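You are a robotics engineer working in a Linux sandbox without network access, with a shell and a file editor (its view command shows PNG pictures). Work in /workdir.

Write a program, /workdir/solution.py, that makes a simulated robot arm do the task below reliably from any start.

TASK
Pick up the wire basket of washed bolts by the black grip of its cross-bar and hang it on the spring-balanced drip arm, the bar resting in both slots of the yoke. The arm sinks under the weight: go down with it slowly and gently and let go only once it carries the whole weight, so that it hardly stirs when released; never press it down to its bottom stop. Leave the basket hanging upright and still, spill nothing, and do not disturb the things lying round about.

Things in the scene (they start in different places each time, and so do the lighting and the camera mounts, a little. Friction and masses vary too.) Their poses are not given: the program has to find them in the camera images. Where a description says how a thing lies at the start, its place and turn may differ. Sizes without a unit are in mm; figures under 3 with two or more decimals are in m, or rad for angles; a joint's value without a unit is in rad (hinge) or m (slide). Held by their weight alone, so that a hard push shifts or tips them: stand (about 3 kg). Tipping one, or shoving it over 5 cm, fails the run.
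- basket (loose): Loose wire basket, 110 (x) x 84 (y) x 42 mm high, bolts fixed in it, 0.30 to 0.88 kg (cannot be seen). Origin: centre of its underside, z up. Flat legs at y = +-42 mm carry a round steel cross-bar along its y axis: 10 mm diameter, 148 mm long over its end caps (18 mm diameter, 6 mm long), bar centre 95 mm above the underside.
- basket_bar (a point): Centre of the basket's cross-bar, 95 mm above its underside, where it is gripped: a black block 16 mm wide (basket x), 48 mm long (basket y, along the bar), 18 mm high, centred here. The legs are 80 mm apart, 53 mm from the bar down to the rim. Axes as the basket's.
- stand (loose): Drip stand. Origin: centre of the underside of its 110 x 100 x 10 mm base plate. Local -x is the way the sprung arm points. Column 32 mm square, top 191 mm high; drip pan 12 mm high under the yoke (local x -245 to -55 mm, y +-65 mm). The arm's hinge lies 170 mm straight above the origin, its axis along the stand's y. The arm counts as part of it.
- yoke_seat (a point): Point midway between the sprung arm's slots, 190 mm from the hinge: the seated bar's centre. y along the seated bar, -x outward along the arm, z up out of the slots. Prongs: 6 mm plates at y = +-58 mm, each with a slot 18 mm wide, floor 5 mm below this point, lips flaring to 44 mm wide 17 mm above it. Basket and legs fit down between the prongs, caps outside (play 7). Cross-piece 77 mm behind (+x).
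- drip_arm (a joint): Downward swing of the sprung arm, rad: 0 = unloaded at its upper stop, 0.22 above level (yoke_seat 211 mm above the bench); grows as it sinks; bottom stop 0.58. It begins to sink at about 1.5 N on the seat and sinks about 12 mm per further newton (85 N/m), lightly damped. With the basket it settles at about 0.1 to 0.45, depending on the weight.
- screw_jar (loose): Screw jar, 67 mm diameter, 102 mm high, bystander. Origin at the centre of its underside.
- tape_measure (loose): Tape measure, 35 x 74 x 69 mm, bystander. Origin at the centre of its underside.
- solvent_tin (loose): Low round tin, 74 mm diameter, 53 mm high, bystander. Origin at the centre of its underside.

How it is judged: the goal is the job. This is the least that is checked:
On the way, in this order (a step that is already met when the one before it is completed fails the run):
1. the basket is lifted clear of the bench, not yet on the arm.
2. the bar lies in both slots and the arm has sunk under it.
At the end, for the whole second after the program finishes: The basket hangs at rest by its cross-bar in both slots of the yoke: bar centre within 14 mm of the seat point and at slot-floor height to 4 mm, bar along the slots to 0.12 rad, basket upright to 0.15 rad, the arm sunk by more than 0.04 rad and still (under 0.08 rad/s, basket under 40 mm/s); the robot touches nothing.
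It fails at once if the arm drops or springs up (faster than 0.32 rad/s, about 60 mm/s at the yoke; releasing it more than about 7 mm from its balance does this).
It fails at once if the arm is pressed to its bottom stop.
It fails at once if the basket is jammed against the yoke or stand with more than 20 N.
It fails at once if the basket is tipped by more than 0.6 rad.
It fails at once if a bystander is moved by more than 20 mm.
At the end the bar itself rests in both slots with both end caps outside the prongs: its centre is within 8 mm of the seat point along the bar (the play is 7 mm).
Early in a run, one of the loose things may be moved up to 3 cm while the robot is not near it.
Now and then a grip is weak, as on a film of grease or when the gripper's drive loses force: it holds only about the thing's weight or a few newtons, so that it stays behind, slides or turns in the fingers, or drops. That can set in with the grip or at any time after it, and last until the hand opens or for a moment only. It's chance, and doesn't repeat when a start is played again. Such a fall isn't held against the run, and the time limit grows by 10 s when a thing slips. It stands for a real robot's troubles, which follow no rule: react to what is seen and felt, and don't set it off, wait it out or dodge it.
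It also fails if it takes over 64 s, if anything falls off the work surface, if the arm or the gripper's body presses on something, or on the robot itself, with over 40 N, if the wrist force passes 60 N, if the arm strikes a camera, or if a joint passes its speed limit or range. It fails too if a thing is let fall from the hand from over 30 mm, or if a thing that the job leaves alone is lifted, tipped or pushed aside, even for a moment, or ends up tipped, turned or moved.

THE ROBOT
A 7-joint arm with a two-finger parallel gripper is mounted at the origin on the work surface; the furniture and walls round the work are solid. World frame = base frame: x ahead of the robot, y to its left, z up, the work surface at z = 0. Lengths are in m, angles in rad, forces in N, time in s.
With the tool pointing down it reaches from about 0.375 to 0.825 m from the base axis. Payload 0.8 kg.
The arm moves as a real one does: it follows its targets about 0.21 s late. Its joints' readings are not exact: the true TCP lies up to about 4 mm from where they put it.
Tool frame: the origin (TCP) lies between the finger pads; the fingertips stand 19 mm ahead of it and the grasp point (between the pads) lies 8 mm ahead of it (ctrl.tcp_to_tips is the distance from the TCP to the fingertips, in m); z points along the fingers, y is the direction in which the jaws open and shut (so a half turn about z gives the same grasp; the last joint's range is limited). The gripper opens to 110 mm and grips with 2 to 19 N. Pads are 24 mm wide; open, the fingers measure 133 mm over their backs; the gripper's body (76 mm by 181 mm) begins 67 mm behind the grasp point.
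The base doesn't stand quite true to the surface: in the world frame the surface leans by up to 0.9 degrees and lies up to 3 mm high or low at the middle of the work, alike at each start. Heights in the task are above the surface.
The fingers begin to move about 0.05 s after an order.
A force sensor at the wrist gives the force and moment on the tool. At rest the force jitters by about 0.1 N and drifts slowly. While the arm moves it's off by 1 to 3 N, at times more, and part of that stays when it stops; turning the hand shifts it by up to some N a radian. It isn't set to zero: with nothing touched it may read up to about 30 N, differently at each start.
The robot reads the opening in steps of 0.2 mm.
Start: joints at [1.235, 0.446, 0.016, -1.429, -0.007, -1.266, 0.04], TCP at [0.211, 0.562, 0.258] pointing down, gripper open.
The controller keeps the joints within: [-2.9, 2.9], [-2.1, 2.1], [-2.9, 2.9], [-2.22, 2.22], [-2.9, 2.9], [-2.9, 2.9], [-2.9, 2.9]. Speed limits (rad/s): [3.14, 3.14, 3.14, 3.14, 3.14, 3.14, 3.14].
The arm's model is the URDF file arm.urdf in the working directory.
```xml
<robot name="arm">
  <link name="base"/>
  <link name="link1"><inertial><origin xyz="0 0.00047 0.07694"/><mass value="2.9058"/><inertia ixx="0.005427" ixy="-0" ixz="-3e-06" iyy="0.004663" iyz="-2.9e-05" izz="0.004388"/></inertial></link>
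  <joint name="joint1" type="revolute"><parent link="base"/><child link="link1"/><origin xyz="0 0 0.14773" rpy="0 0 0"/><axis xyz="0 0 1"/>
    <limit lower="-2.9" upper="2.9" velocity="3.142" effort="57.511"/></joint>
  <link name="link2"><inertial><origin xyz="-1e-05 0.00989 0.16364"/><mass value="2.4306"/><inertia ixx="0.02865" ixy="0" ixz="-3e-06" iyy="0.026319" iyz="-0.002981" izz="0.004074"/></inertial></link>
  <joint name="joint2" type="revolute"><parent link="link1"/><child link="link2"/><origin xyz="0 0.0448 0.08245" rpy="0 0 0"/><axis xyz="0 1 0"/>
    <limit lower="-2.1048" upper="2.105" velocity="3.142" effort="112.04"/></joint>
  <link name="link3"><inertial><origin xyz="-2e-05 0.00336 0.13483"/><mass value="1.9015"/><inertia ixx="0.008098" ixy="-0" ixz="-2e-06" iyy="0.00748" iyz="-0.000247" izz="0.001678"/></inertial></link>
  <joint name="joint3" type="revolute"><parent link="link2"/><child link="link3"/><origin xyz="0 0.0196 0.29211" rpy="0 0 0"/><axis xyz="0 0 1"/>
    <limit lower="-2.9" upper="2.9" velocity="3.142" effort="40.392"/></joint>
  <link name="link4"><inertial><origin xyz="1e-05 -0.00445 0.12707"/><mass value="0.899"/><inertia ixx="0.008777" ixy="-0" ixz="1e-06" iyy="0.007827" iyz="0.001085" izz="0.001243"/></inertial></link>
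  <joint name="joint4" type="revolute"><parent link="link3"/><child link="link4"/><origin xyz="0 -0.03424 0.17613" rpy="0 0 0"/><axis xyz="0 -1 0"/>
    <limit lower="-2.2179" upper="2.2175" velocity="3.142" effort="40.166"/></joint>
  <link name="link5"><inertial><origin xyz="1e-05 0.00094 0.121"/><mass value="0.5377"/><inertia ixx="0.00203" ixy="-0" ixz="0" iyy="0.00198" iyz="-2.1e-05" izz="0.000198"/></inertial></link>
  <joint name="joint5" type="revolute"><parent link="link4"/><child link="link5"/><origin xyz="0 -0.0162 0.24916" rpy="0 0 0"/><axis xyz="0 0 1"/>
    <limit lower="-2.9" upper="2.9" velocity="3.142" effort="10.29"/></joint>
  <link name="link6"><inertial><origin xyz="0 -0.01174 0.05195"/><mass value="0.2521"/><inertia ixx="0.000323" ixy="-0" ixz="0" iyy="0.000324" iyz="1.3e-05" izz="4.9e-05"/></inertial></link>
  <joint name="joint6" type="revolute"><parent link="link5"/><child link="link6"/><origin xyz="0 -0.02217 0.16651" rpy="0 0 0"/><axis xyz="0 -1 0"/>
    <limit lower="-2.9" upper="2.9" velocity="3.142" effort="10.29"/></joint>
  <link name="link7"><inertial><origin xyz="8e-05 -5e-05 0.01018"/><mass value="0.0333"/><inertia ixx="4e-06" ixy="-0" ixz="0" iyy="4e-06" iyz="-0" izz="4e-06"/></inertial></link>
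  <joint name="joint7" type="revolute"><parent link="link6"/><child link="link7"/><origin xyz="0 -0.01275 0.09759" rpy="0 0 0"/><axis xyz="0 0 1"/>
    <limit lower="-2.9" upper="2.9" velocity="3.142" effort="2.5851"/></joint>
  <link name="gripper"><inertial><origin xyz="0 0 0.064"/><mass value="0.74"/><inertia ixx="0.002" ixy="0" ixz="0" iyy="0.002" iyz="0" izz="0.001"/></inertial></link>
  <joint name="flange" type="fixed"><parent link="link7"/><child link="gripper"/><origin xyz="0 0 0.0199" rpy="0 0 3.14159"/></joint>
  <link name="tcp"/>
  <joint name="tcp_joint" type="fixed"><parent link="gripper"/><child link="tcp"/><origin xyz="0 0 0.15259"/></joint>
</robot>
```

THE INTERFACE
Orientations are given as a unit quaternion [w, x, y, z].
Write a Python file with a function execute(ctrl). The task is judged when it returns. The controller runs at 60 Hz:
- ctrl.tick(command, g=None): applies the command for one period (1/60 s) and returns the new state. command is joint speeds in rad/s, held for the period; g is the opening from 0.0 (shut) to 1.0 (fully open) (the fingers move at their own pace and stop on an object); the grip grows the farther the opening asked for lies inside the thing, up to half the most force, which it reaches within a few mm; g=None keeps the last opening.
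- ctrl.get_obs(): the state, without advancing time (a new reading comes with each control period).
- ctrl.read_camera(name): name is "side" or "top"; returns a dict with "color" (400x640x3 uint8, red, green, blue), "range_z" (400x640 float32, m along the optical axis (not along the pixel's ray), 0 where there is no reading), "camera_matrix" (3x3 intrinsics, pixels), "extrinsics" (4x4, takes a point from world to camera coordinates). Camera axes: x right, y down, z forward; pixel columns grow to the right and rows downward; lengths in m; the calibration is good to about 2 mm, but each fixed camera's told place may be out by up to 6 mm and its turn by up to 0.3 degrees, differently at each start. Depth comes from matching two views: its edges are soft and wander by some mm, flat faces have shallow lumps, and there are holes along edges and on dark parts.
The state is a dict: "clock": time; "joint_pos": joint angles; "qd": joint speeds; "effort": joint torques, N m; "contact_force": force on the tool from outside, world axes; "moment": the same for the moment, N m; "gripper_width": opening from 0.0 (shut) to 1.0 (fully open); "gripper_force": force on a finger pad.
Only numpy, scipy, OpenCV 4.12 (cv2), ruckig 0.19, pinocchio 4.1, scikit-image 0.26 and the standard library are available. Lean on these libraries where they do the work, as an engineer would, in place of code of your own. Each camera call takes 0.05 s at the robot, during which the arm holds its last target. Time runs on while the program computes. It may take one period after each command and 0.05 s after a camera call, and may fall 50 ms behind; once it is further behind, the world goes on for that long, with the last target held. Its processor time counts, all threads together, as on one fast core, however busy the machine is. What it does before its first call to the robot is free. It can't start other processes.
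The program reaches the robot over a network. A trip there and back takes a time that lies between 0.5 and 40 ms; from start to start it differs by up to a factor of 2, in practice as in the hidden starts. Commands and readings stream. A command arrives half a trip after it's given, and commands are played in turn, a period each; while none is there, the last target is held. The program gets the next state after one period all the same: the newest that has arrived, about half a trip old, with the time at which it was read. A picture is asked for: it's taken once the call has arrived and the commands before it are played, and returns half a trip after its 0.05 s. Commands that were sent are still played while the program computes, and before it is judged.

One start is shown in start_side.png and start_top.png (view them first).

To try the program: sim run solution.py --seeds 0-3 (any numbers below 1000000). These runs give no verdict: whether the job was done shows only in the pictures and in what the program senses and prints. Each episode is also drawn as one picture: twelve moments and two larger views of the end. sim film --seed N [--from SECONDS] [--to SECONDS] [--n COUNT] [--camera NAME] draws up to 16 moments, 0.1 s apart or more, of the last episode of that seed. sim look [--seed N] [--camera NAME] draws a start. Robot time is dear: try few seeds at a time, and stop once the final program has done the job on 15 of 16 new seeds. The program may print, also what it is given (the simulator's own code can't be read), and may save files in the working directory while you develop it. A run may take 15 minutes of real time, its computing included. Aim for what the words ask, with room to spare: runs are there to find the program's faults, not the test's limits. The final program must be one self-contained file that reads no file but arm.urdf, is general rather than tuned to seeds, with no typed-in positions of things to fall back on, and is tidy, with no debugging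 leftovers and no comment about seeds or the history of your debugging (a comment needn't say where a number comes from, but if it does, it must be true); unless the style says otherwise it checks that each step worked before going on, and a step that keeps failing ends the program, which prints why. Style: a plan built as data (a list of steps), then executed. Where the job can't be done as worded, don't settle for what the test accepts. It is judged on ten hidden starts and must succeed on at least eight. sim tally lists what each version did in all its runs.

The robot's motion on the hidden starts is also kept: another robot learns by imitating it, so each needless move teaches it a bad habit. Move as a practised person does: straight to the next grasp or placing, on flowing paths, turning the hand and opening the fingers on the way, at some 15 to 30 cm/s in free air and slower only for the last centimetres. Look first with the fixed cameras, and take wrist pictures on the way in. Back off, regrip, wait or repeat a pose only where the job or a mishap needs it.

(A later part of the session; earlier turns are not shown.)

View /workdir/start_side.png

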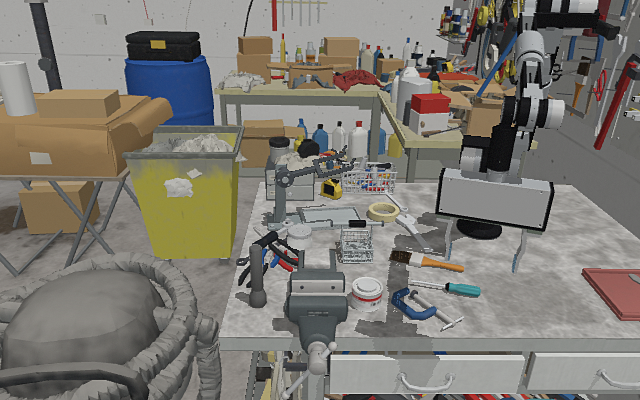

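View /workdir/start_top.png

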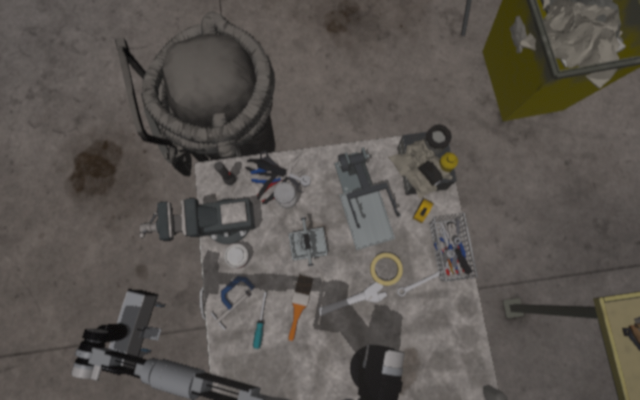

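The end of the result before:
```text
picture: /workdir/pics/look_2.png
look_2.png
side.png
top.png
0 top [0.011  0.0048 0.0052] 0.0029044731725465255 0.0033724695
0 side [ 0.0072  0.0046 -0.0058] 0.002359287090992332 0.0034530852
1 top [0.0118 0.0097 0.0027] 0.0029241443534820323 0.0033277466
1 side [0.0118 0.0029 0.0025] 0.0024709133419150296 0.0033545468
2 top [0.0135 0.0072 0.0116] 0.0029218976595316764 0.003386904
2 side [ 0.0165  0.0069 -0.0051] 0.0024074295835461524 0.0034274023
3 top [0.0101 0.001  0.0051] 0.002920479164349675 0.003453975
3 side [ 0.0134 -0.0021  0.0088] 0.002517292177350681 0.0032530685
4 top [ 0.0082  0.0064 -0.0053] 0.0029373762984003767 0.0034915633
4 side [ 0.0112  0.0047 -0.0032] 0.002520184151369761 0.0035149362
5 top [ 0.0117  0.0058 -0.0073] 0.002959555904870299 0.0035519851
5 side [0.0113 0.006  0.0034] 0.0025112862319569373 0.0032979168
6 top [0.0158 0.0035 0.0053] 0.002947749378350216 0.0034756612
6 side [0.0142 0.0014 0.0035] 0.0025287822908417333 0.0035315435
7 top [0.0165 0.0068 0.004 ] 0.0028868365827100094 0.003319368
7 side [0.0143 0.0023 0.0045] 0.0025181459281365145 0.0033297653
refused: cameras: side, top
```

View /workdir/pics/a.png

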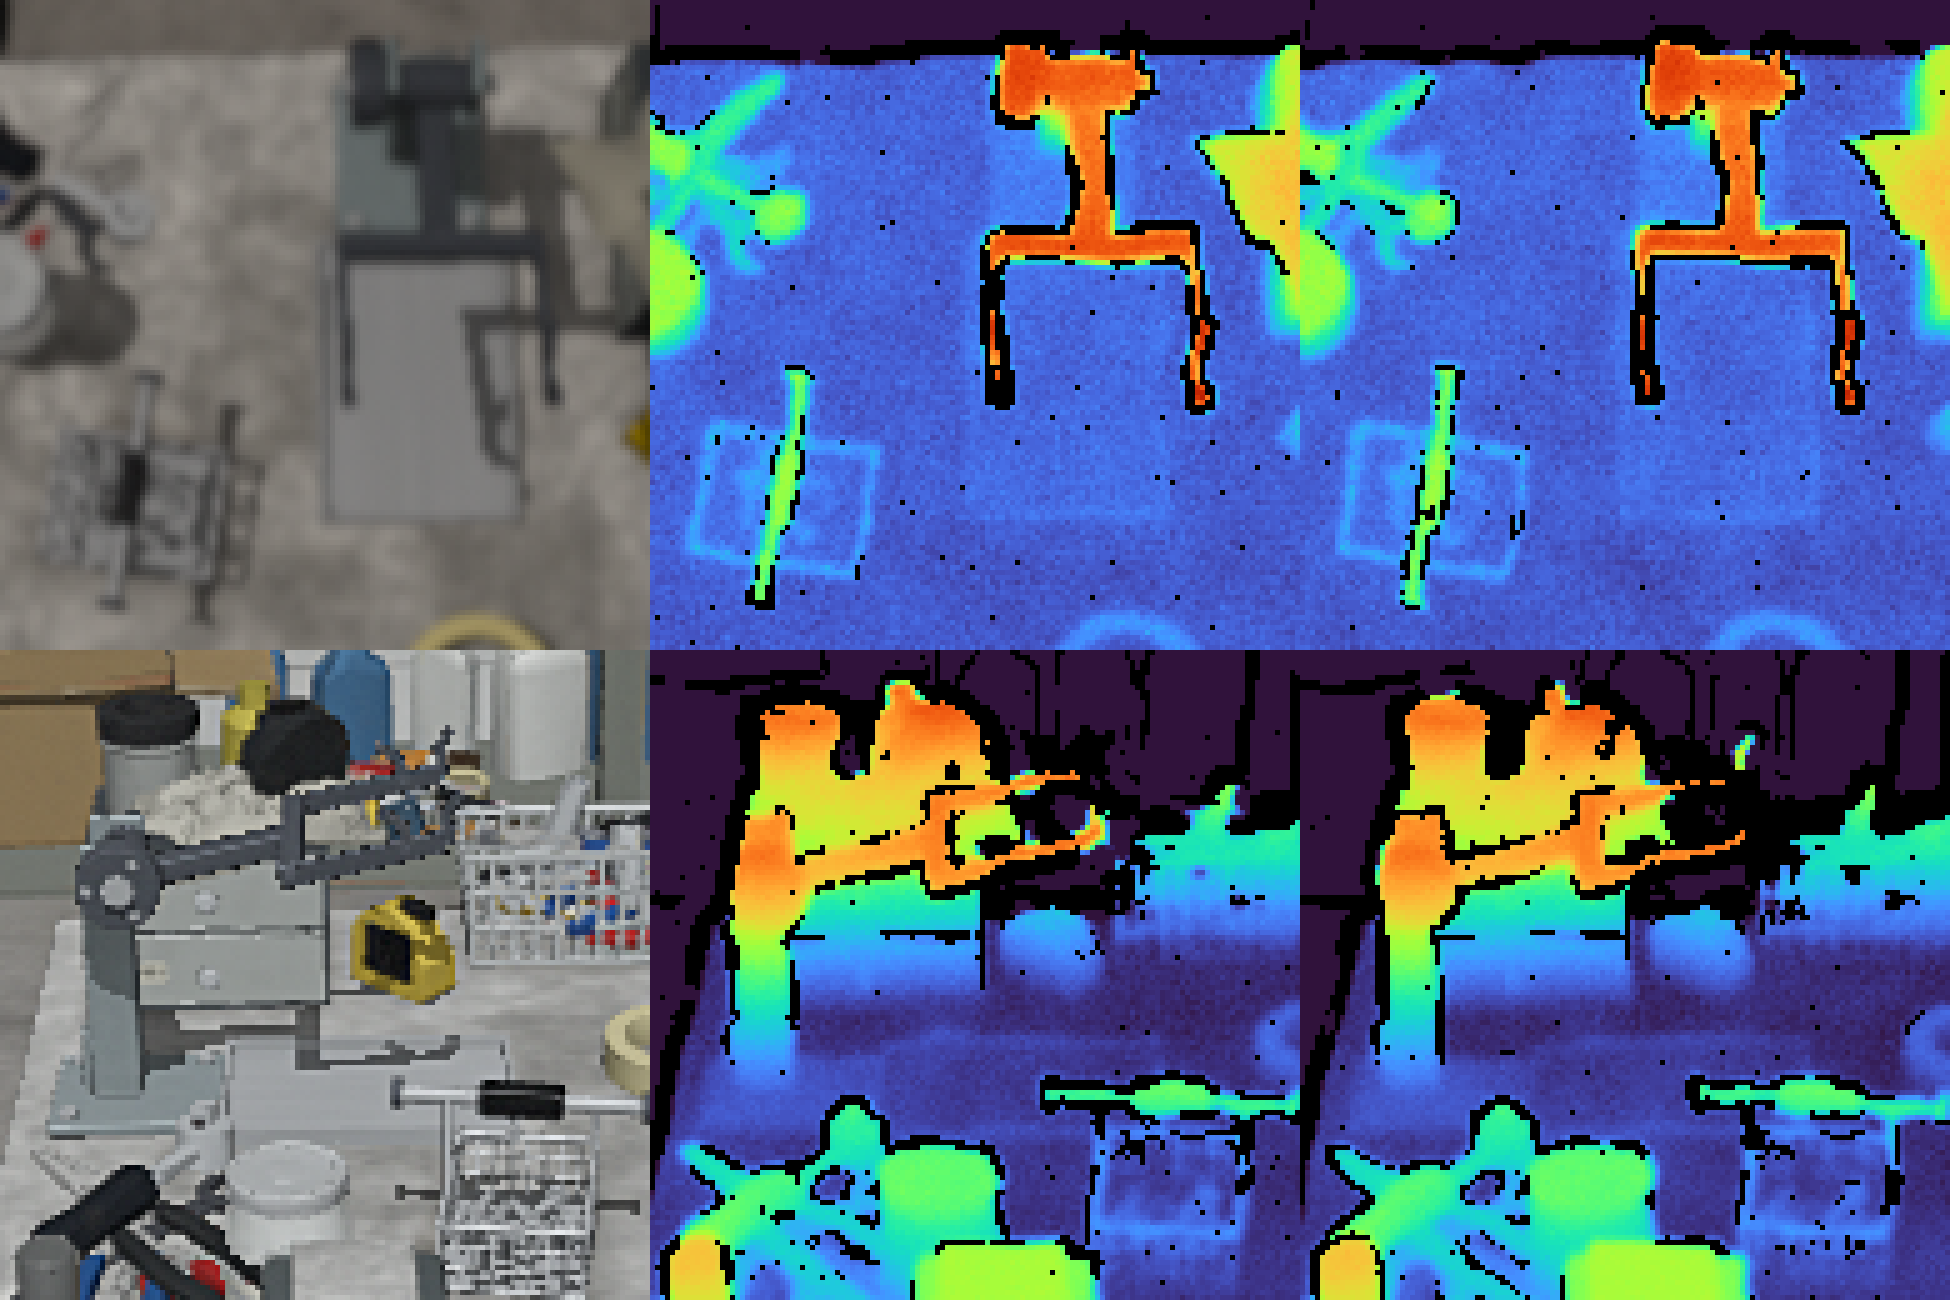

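```bash
cd /workdir; cat > dev/coarse.py <<'E'
import numpy as np, cv2
def cloud(c):
    K=c['camera_matrix'];z=c['range_z'];v,u=np.mgrid[:400,:640]
    P=np.stack([(u-K[0,2])/K[0,0]*z,(v-K[1,2])/K[1,1]*z,z],-1)
    T=np.linalg.inv(c['extrinsics']);return (P@T[:3,:3].T+T[:3,3])[z>0]
def plane(P):
    Q=P[(abs(P[:,2])<.03)&(P[:,0]>.2)&(P[:,0]<.8)&(abs(P[:,1])<.5)]
    A=np.c_[Q[:,:2],np.ones(len(Q))];w=np.array([0,0,np.median(Q[:,2])])
    for t in (.012,.008,.006,.005,.005,.005):
        k=abs(Q[:,2]-A@w)<t;w=np.linalg.lstsq(A[k],Q[k,2],rcond=None)[0]
    return w
from scipy.optimize import least_squares
def segd(p,segs):
    a=segs[:,0];d=segs[:,1]-a;t=np.clip(((p[:,None]-a)*d).sum(-1)/(d*d).sum(-1),0,1)
    return np.linalg.norm(p[:,None]-a-t[...,None]*d,axis=-1).min(1)
def match(P,segs,angles,clear):
    R=.004;x0,y0=.25,-.5;n=(160,250)
    ij=np.round((P[:,:2]-[x0,y0])/R).astype(int);k=((ij>=0)&(ij<n)).all(1)
    G=np.zeros(n,'f4');G[ij[k,0],ij[k,1]]=1
    h=40;g=np.stack(np.mgrid[-h:h+1,-h:h+1],-1).reshape(-1,2)*R;best=(-1e9,)
    for a in angles:
        c,s=np.cos(a),np.sin(a);d=segd(g@np.array([[c,-s],[s,c]]),segs).reshape(2*h+1,-1)
        S=cv2.filter2D(G,-1,((d<.006)*1.-((d>.012)&(d<clear))*1.).astype('f4'),borderType=cv2.BORDER_CONSTANT)
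        i=np.unravel_index(S.argmax(),n)
        if S[i]>best[0]:best=(S[i],np.array([x0+i[0]*R,y0+i[1]*R,a]))
    def loc(p,Q):c,s=np.cos(p[2]),np.sin(p[2]);return (Q[:,:2]-p[:2])@np.array([[c,-s],[s,c]])
    Q=P[segd(loc(best[1],P),segs)<.012]
    return least_squares(lambda p:segd(loc(p,Q),segs),best[1]).x,best[0]
BAR=np.array([[[0,-.070],[0,.070]]])
YOKE=np.array([[[-.02,-.058],[.075,-.058]],[[-.02,.058],[.075,.058]],[[.075,-.058],[.075,.058]],[[.075,0],[.14,0]]])
def find(cs):
    P=np.vstack([cloud(c) for c in cs]);w=plane(P);h=P[:,2]-P[:,:2]@w[:2]-w[2]
    b=match(P[(h>.08)&(h<.125)],BAR,np.radians(np.arange(-90,90,5)),.03)
    y=match(P[(h>.17)&(h<.24)],YOKE,np.radians(np.arange(-60,61,4)),.025)
    return b,y,w
if __name__=='__main__':
    import pickle
    np.set_printoptions(precision=4,suppress=True)
    for s in range(8): print(find(pickle.load(open(f'data/s{s}.pkl','rb'))['top']))
E
python3 dev/coarse.py
cat > dev/k.py <<'E'
import pinocchio as pin,numpy as np
m=pin.buildModelFromUrdf('arm.urdf');d=m.createData();pin.framesForwardKinematics(m,d,np.array([1.235, 0.446, 0.016, -1.429, -0.007, -1.266, 0.04]));print(d.oMf[m.getFrameId('tcp')])
E
python3 dev/k.py
```

```text
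((array([0.4497, 0.1587, 0.7655]), np.float32(98.0)), (array([ 0.4421, -0.0914, -0.0398]), np.float32(202.0)), array([ 0.0116,  0.0053, -0.0017]))
((array([ 0.4094,  0.1545, -1.2353]), np.float32(90.0)), (array([ 0.4649, -0.0381,  0.3091]), np.float32(185.0)), array([ 0.0116,  0.0095, -0.0047]))
((array([0.4225, 0.1261, 1.3819]), np.float32(91.0)), (array([ 0.4699, -0.06  , -0.0259]), np.float32(181.0)), array([0.0132, 0.0074, 0.0035]))
((array([0.3985, 0.2212, 0.1902]), np.float32(91.0)), (array([ 0.4532, -0.0784,  0.1651]), np.float32(180.0)), array([ 0.0105,  0.0015, -0.0008]))
((array([ 0.4275,  0.1773, -0.3356]), np.float32(90.0)), (array([ 0.431 , -0.0844,  0.152 ]), np.float32(187.0)), array([ 0.0088,  0.0063, -0.0109]))
((array([0.4294, 0.2238, 0.9546]), np.float32(88.0)), (array([ 0.4528, -0.0625,  0.2669]), np.float32(178.0)), array([ 0.0115,  0.0062, -0.0145]))
((array([ 0.4104,  0.2269, -0.9148]), np.float32(84.0)), (array([ 0.4606, -0.0668,  0.0868]), np.float32(185.0)), array([ 0.0153,  0.0037, -0.0036]))
((array([ 0.4   ,  0.2353, -0.0201]), np.float32(99.0)), (array([ 0.4667, -0.0911,  0.1465]), np.float32(184.0)), array([ 0.017 ,  0.0072, -0.0061]))
  R =
   0.351584    0.936156 -7.5561e-06
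   0.936156   -0.351584 0.000687024
0.000640505 -0.00024862          -1
  p = 0.211215 0.561774 0.257696
```

```bash
cd /workdir; cat > dev/probe.py <<'E'
import numpy as np, pickle, sys, time
import pinocchio as pin
sys.path.insert(0,'/workdir/dev')
from coarse import *
m=pin.buildModelFromUrdf('/workdir/arm.urdf');d=m.createData();F=m.getFrameId('tcp')
def fk(q): pin.framesForwardKinematics(m,d,q);return d.oMf[F].copy()
def rot(y): c,s=np.cos(y),np.sin(y);return np.array([[-s,c,0],[c,s,0],[0,0,-1.]])
def ik(x,q):
    R=rot(x[3]);p=x[:3]-R[:,2]*.008
    for i in range(3):
        T=fk(q);e=np.r_[p-T.translation,pin.log3(R@T.rotation.T)]
        J=pin.computeFrameJacobian(m,d,q,F,pin.LOCAL_WORLD_ALIGNED);J[:,2]=0
        q=q+J.T@np.linalg.solve(J@J.T+1e-6*np.eye(6),e)
    return q
def execute(ctrl):
    L=[];I={};S=dict(q=ctrl.get_obs()['joint_pos'].copy(),tag='')
    T=fk(S['q']);S['x']=np.r_[T.translation+T.rotation[:,2]*.008,np.arctan2(T.rotation[1,1],T.rotation[0,1])]
    def tick(x,g=None):
        q=ik(x,S['q']);o=ctrl.tick((q-S['q'])*60,g);S['q']=q;S['x']=x;L.append(dict(o,qc=q,xc=x,tag=S['tag'],g=g));return o
    def move(x,T,g=None,tag=''):
        S['tag']=tag;x0=S['x'];n=int(T*60)
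        for i in range(1,n+1):
            s=i/n;tick(x0+(np.array(x)-x0)*(10*s**3-15*s**4+6*s**5),g)
    def wait(T,g=None,tag='wait'): move(S['x'],T,g,tag)
    def snap(k,n=2): I[k]=dict(obs=ctrl.get_obs(),**{c:[ctrl.read_camera(c) for _ in range(n)] for c in('top','side')})
    wait(.3);snap('start',3)
    (b,_),(y,_),w=find(I['start']['top'])
    zs=lambda p:.012*(p[0]-.55)+.005*(p[1]-.1)+.002
    if b[2]>1.2:b[2]-=np.pi
    move([b[0],b[1],.17,b[2]],2.5,.45,'app');wait(.6);snap('hover')
    I['b']=b;I['y']=y
    move([b[0],b[1],.095+zs(b),b[2]],1.2,tag='down');wait(.7);snap('at',1)
    wait(1.2,0.,'close');snap('closed',1)
    move(S['x']+[0,0,.03,0],1.,tag='lift');wait(1.2);snap('lift',1)
    ex=np.array([np.cos(y[2]),np.sin(y[2]),0,0]);seat=np.array([y[0],y[1],.211+zs(y),y[2]])
    move(seat-.1*ex+[0,0,.04,0],2.5,tag='carry');wait(1.);snap('front')
    move(seat+[0,0,.04,0],1.5,tag='in');wait(1.);snap('over')
    move(seat+[0,0,.02,0],1.,tag='d');wait(1.)
    move(seat+[0,0,.04,0],1.,tag='u');wait(1.)
    S['tag']='slow'
    for i in range(120): tick(S['x']-[0,0,.01/60,0])
    wait(1.)
    pickle.dump((L,I),open('/workdir/data/p_%d.pkl'%round(b[0]*1e4),'wb'));print(b,y)
E
sim run dev/probe.py --seeds 0-3; ls data pics
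```

```text
seed 0: ran (25.51 s, 0.28 s of it while the program computed)
  peaks (forces smoothed over 0.04 s; joint_speed as a share of its limit): {'wrist_N': 3.57, 'joint_speed': 0.48}
  printed:
    [0.44961394 0.15763937 0.75652102] [ 0.44162208 -0.09085806 -0.03937684]
seed 1: stopped at 5.53 s: the force at the wrist passed 60 N (5.53 s, 0.25 s of it while the program computed)
  peaks (forces smoothed over 0.04 s; joint_speed as a share of its limit): {'wrist_N': 60.09, 'joint_speed': 0.21}
seed 2: ran (25.5 s, 0.27 s of it while the program computed)
  peaks (forces smoothed over 0.04 s; joint_speed as a share of its limit): {'wrist_N': 8.49, 'joint_speed': 0.52}
  printed:
    [ 0.4221011   0.1261713  -1.76394164] [ 0.47012172 -0.06050912 -0.02064678]
seed 3: stopped at 5.53 s: the force at the wrist passed 60 N (5.53 s, 0.28 s of it while the program computed)
  peaks (forces smoothed over 0.04 s; joint_speed as a share of its limit): {'wrist_N': 60.31, 'joint_speed': 0.3}
seed 0 drawn, picture: /workdir/pics/film_12_0.png
seed 1 drawn, picture: /workdir/pics/film_12_1.png
seed 2 drawn, picture: /workdir/pics/film_12_2.png
seed 3 drawn, picture: /workdir/pics/film_12_3.png
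4 run
data:
p_4221.pkl
p_4496.pkl
s0.pkl
s1.pkl
s2.pkl
s3.pkl
s4.pkl
s5.pkl
s6.pkl
s7.pkl

pics:
a.png
film_12_0.png
film_12_1.png
film_12_2.png
film_12_3.png
look_2.png
side.png
top.png
```

View /workdir/pics/film_12_1.png

View /workdir/pics/film_12_2.png

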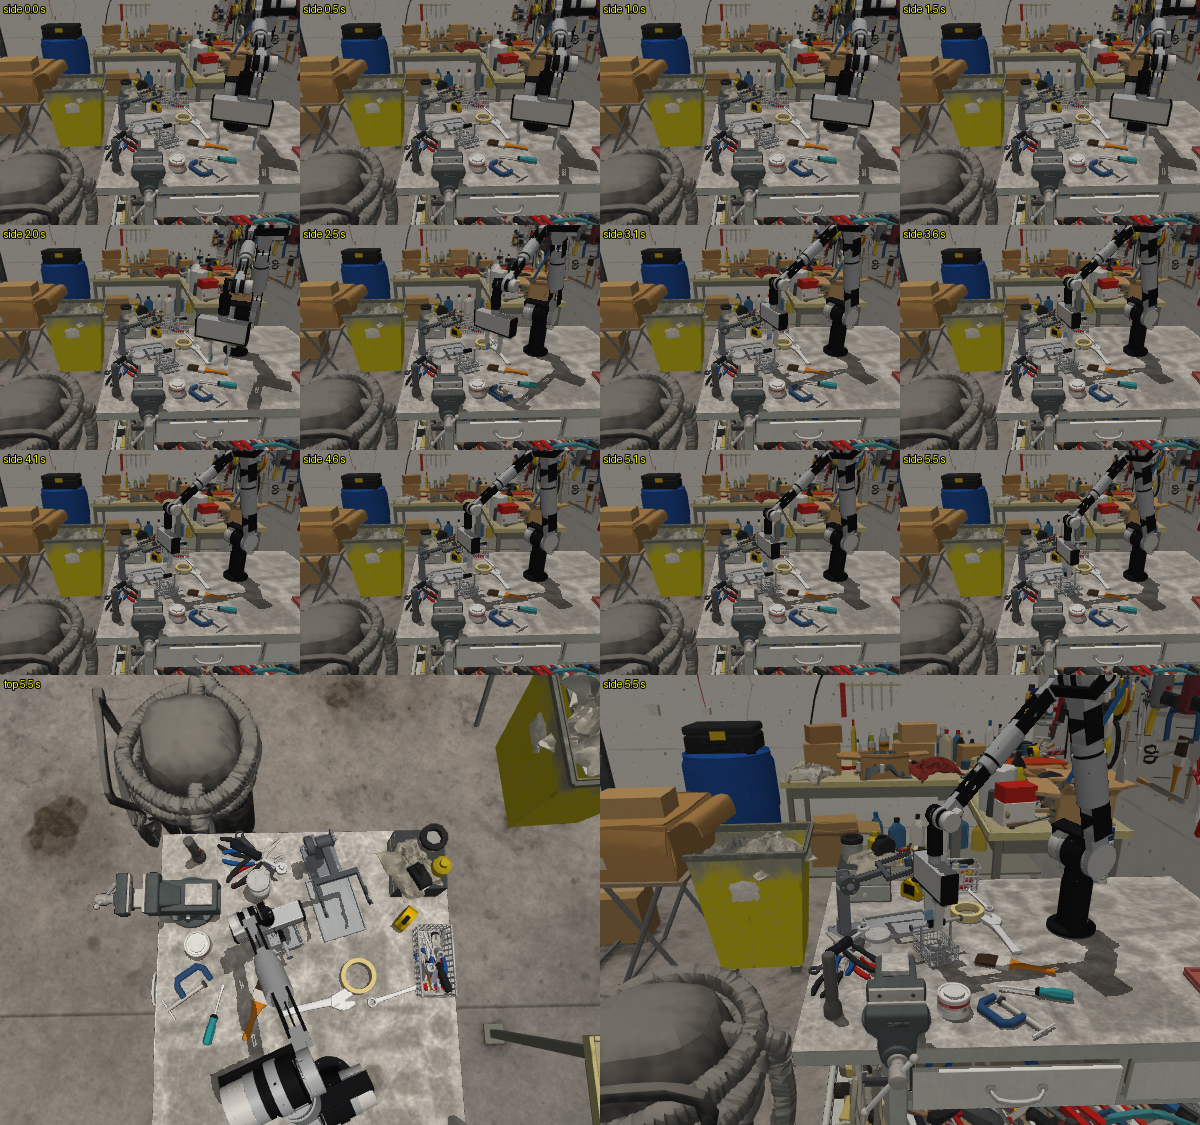

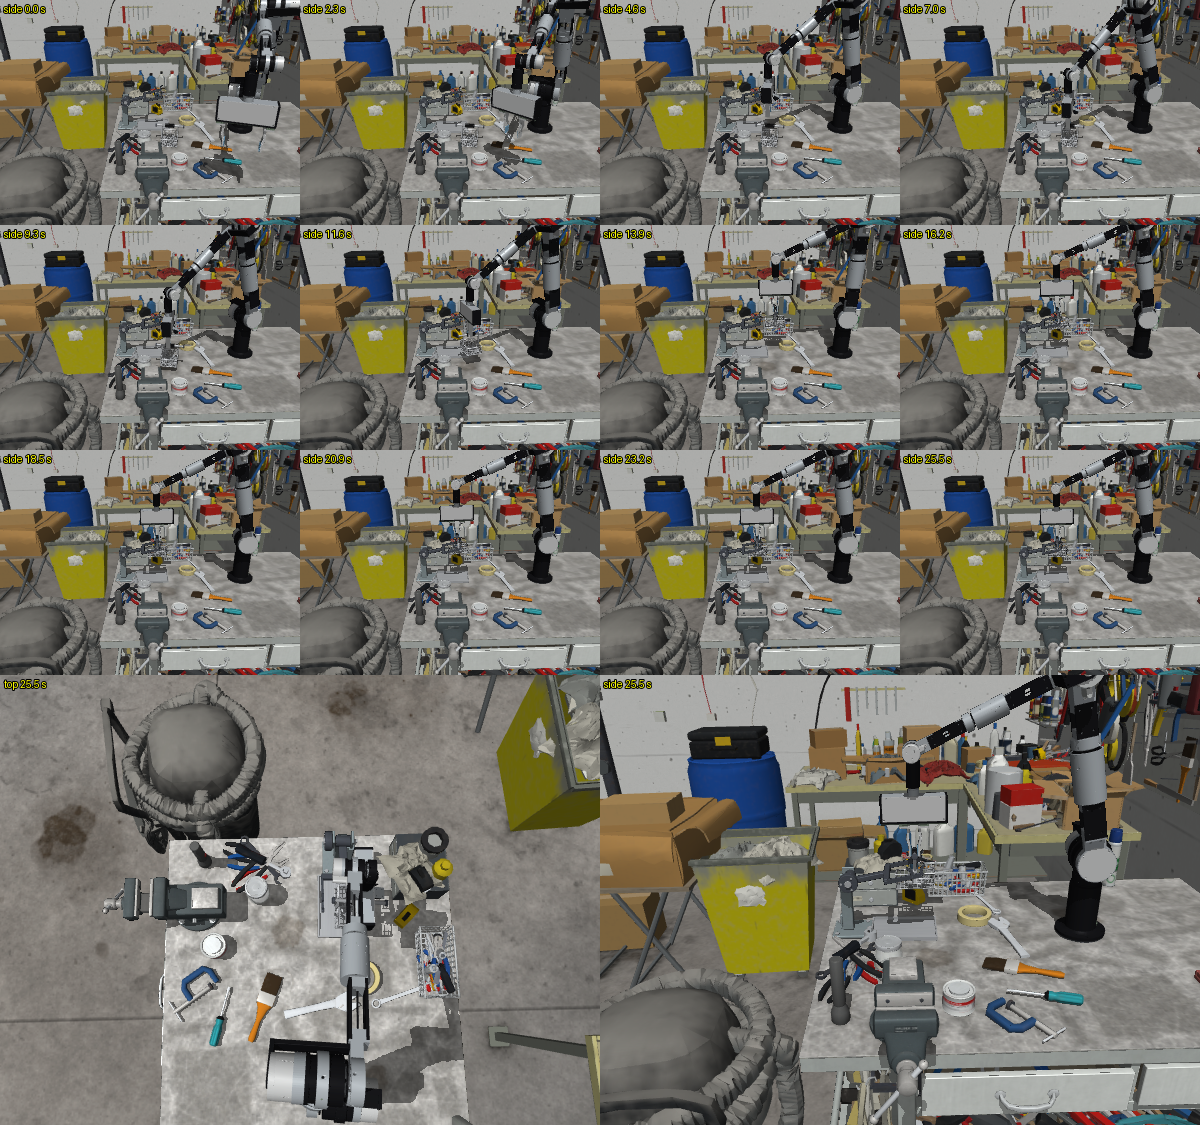

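```bash
cd /workdir; cat > dev/plot.py <<'E'
import numpy as np,cv2
COL=[(200,0,0),(0,150,0),(0,0,220),(0,150,200),(160,0,160),(90,90,90),(200,200,0)]
def plot(t,panels,fn,tags=None,W=1700,H=230):
    ims=[]
    for name,Y in panels:
        Y=np.array(Y,float).reshape(len(t),-1);im=np.full((H,W,3),255,'u1');lo,hi=np.nanmin(Y),np.nanmax(Y)+1e-9
        X=(60+(t-t[0])/(t[-1]-t[0])*(W-70))
        for v in np.linspace(lo,hi,7):
            y=int(H-10-(v-lo)/(hi-lo)*(H-25));cv2.line(im,(60,y),(W,y),(225,)*3);cv2.putText(im,'%.3g'%v,(0,y+4),0,.4,(0,0,0))
        for s in range(int(t[0])+1,int(t[-1])+1):
            x=int(np.interp(s,t,X));cv2.line(im,(x,0),(x,H),(235,)*3);cv2.putText(im,str(s),(x,H-1),0,.35,(0,0,0))
        if tags is not None:
            for i in range(1,len(t)):
                if tags[i]!=tags[i-1]: cv2.line(im,(int(X[i]),0),(int(X[i]),H),(170,200,170));cv2.putText(im,tags[i][:9],(int(X[i]),24),0,.38,(0,90,0))
        for k in range(Y.shape[1]):
            ok=np.isfinite(Y[:,k]);cv2.polylines(im,[np.c_[X,H-10-(Y[:,k]-lo)/(hi-lo)*(H-25)][ok].astype('i4')],0,COL[k%7],1,cv2.LINE_AA)
        cv2.putText(im,name,(70,11),0,.45,(0,0,0));ims.append(im)
    cv2.imwrite(fn,np.vstack(ims))
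E
cat > dev/a1.py <<'E'
import sys; sys.path.insert(0,'dev')
from probe import *
from plot import plot
np.set_printoptions(precision=3,suppress=True,linewidth=150)
for n in ('4221','4496'):
    L,I=pickle.load(open(f'data/p_{n}.pkl','rb'))
    g=lambda k:np.array([o[k] for o in L])
    t=g('clock');Fc=g('contact_force');Fc-=Fc[:10].mean(0)
    r=np.array([o['effort']-pin.computeGeneralizedGravity(m,d,o['joint_pos']) for o in L])
    P=np.array([fk(o['joint_pos']).translation-fk(o['qc']).translation for o in L])
    fe=np.array([np.linalg.lstsq(pin.computeFrameJacobian(m,d,o['joint_pos'],F,pin.LOCAL_WORLD_ALIGNED)[:3].T,-x,rcond=None)[0] for o,x in zip(L,r)])
    plot(t,[('F',Fc),('M',g('moment')-g('moment')[0]),('res',r),('fe',fe),('err',np.clip(P*1e3,-4,4)),('grip',np.c_[g('gripper_force'),np.minimum(g('gripper_width')*110,30)])],f'pics/l{n}.png',g('tag'))
E
python3 dev/a1.py
```

View /workdir/pics/l4221.png

View /workdir/pics/l4496.png

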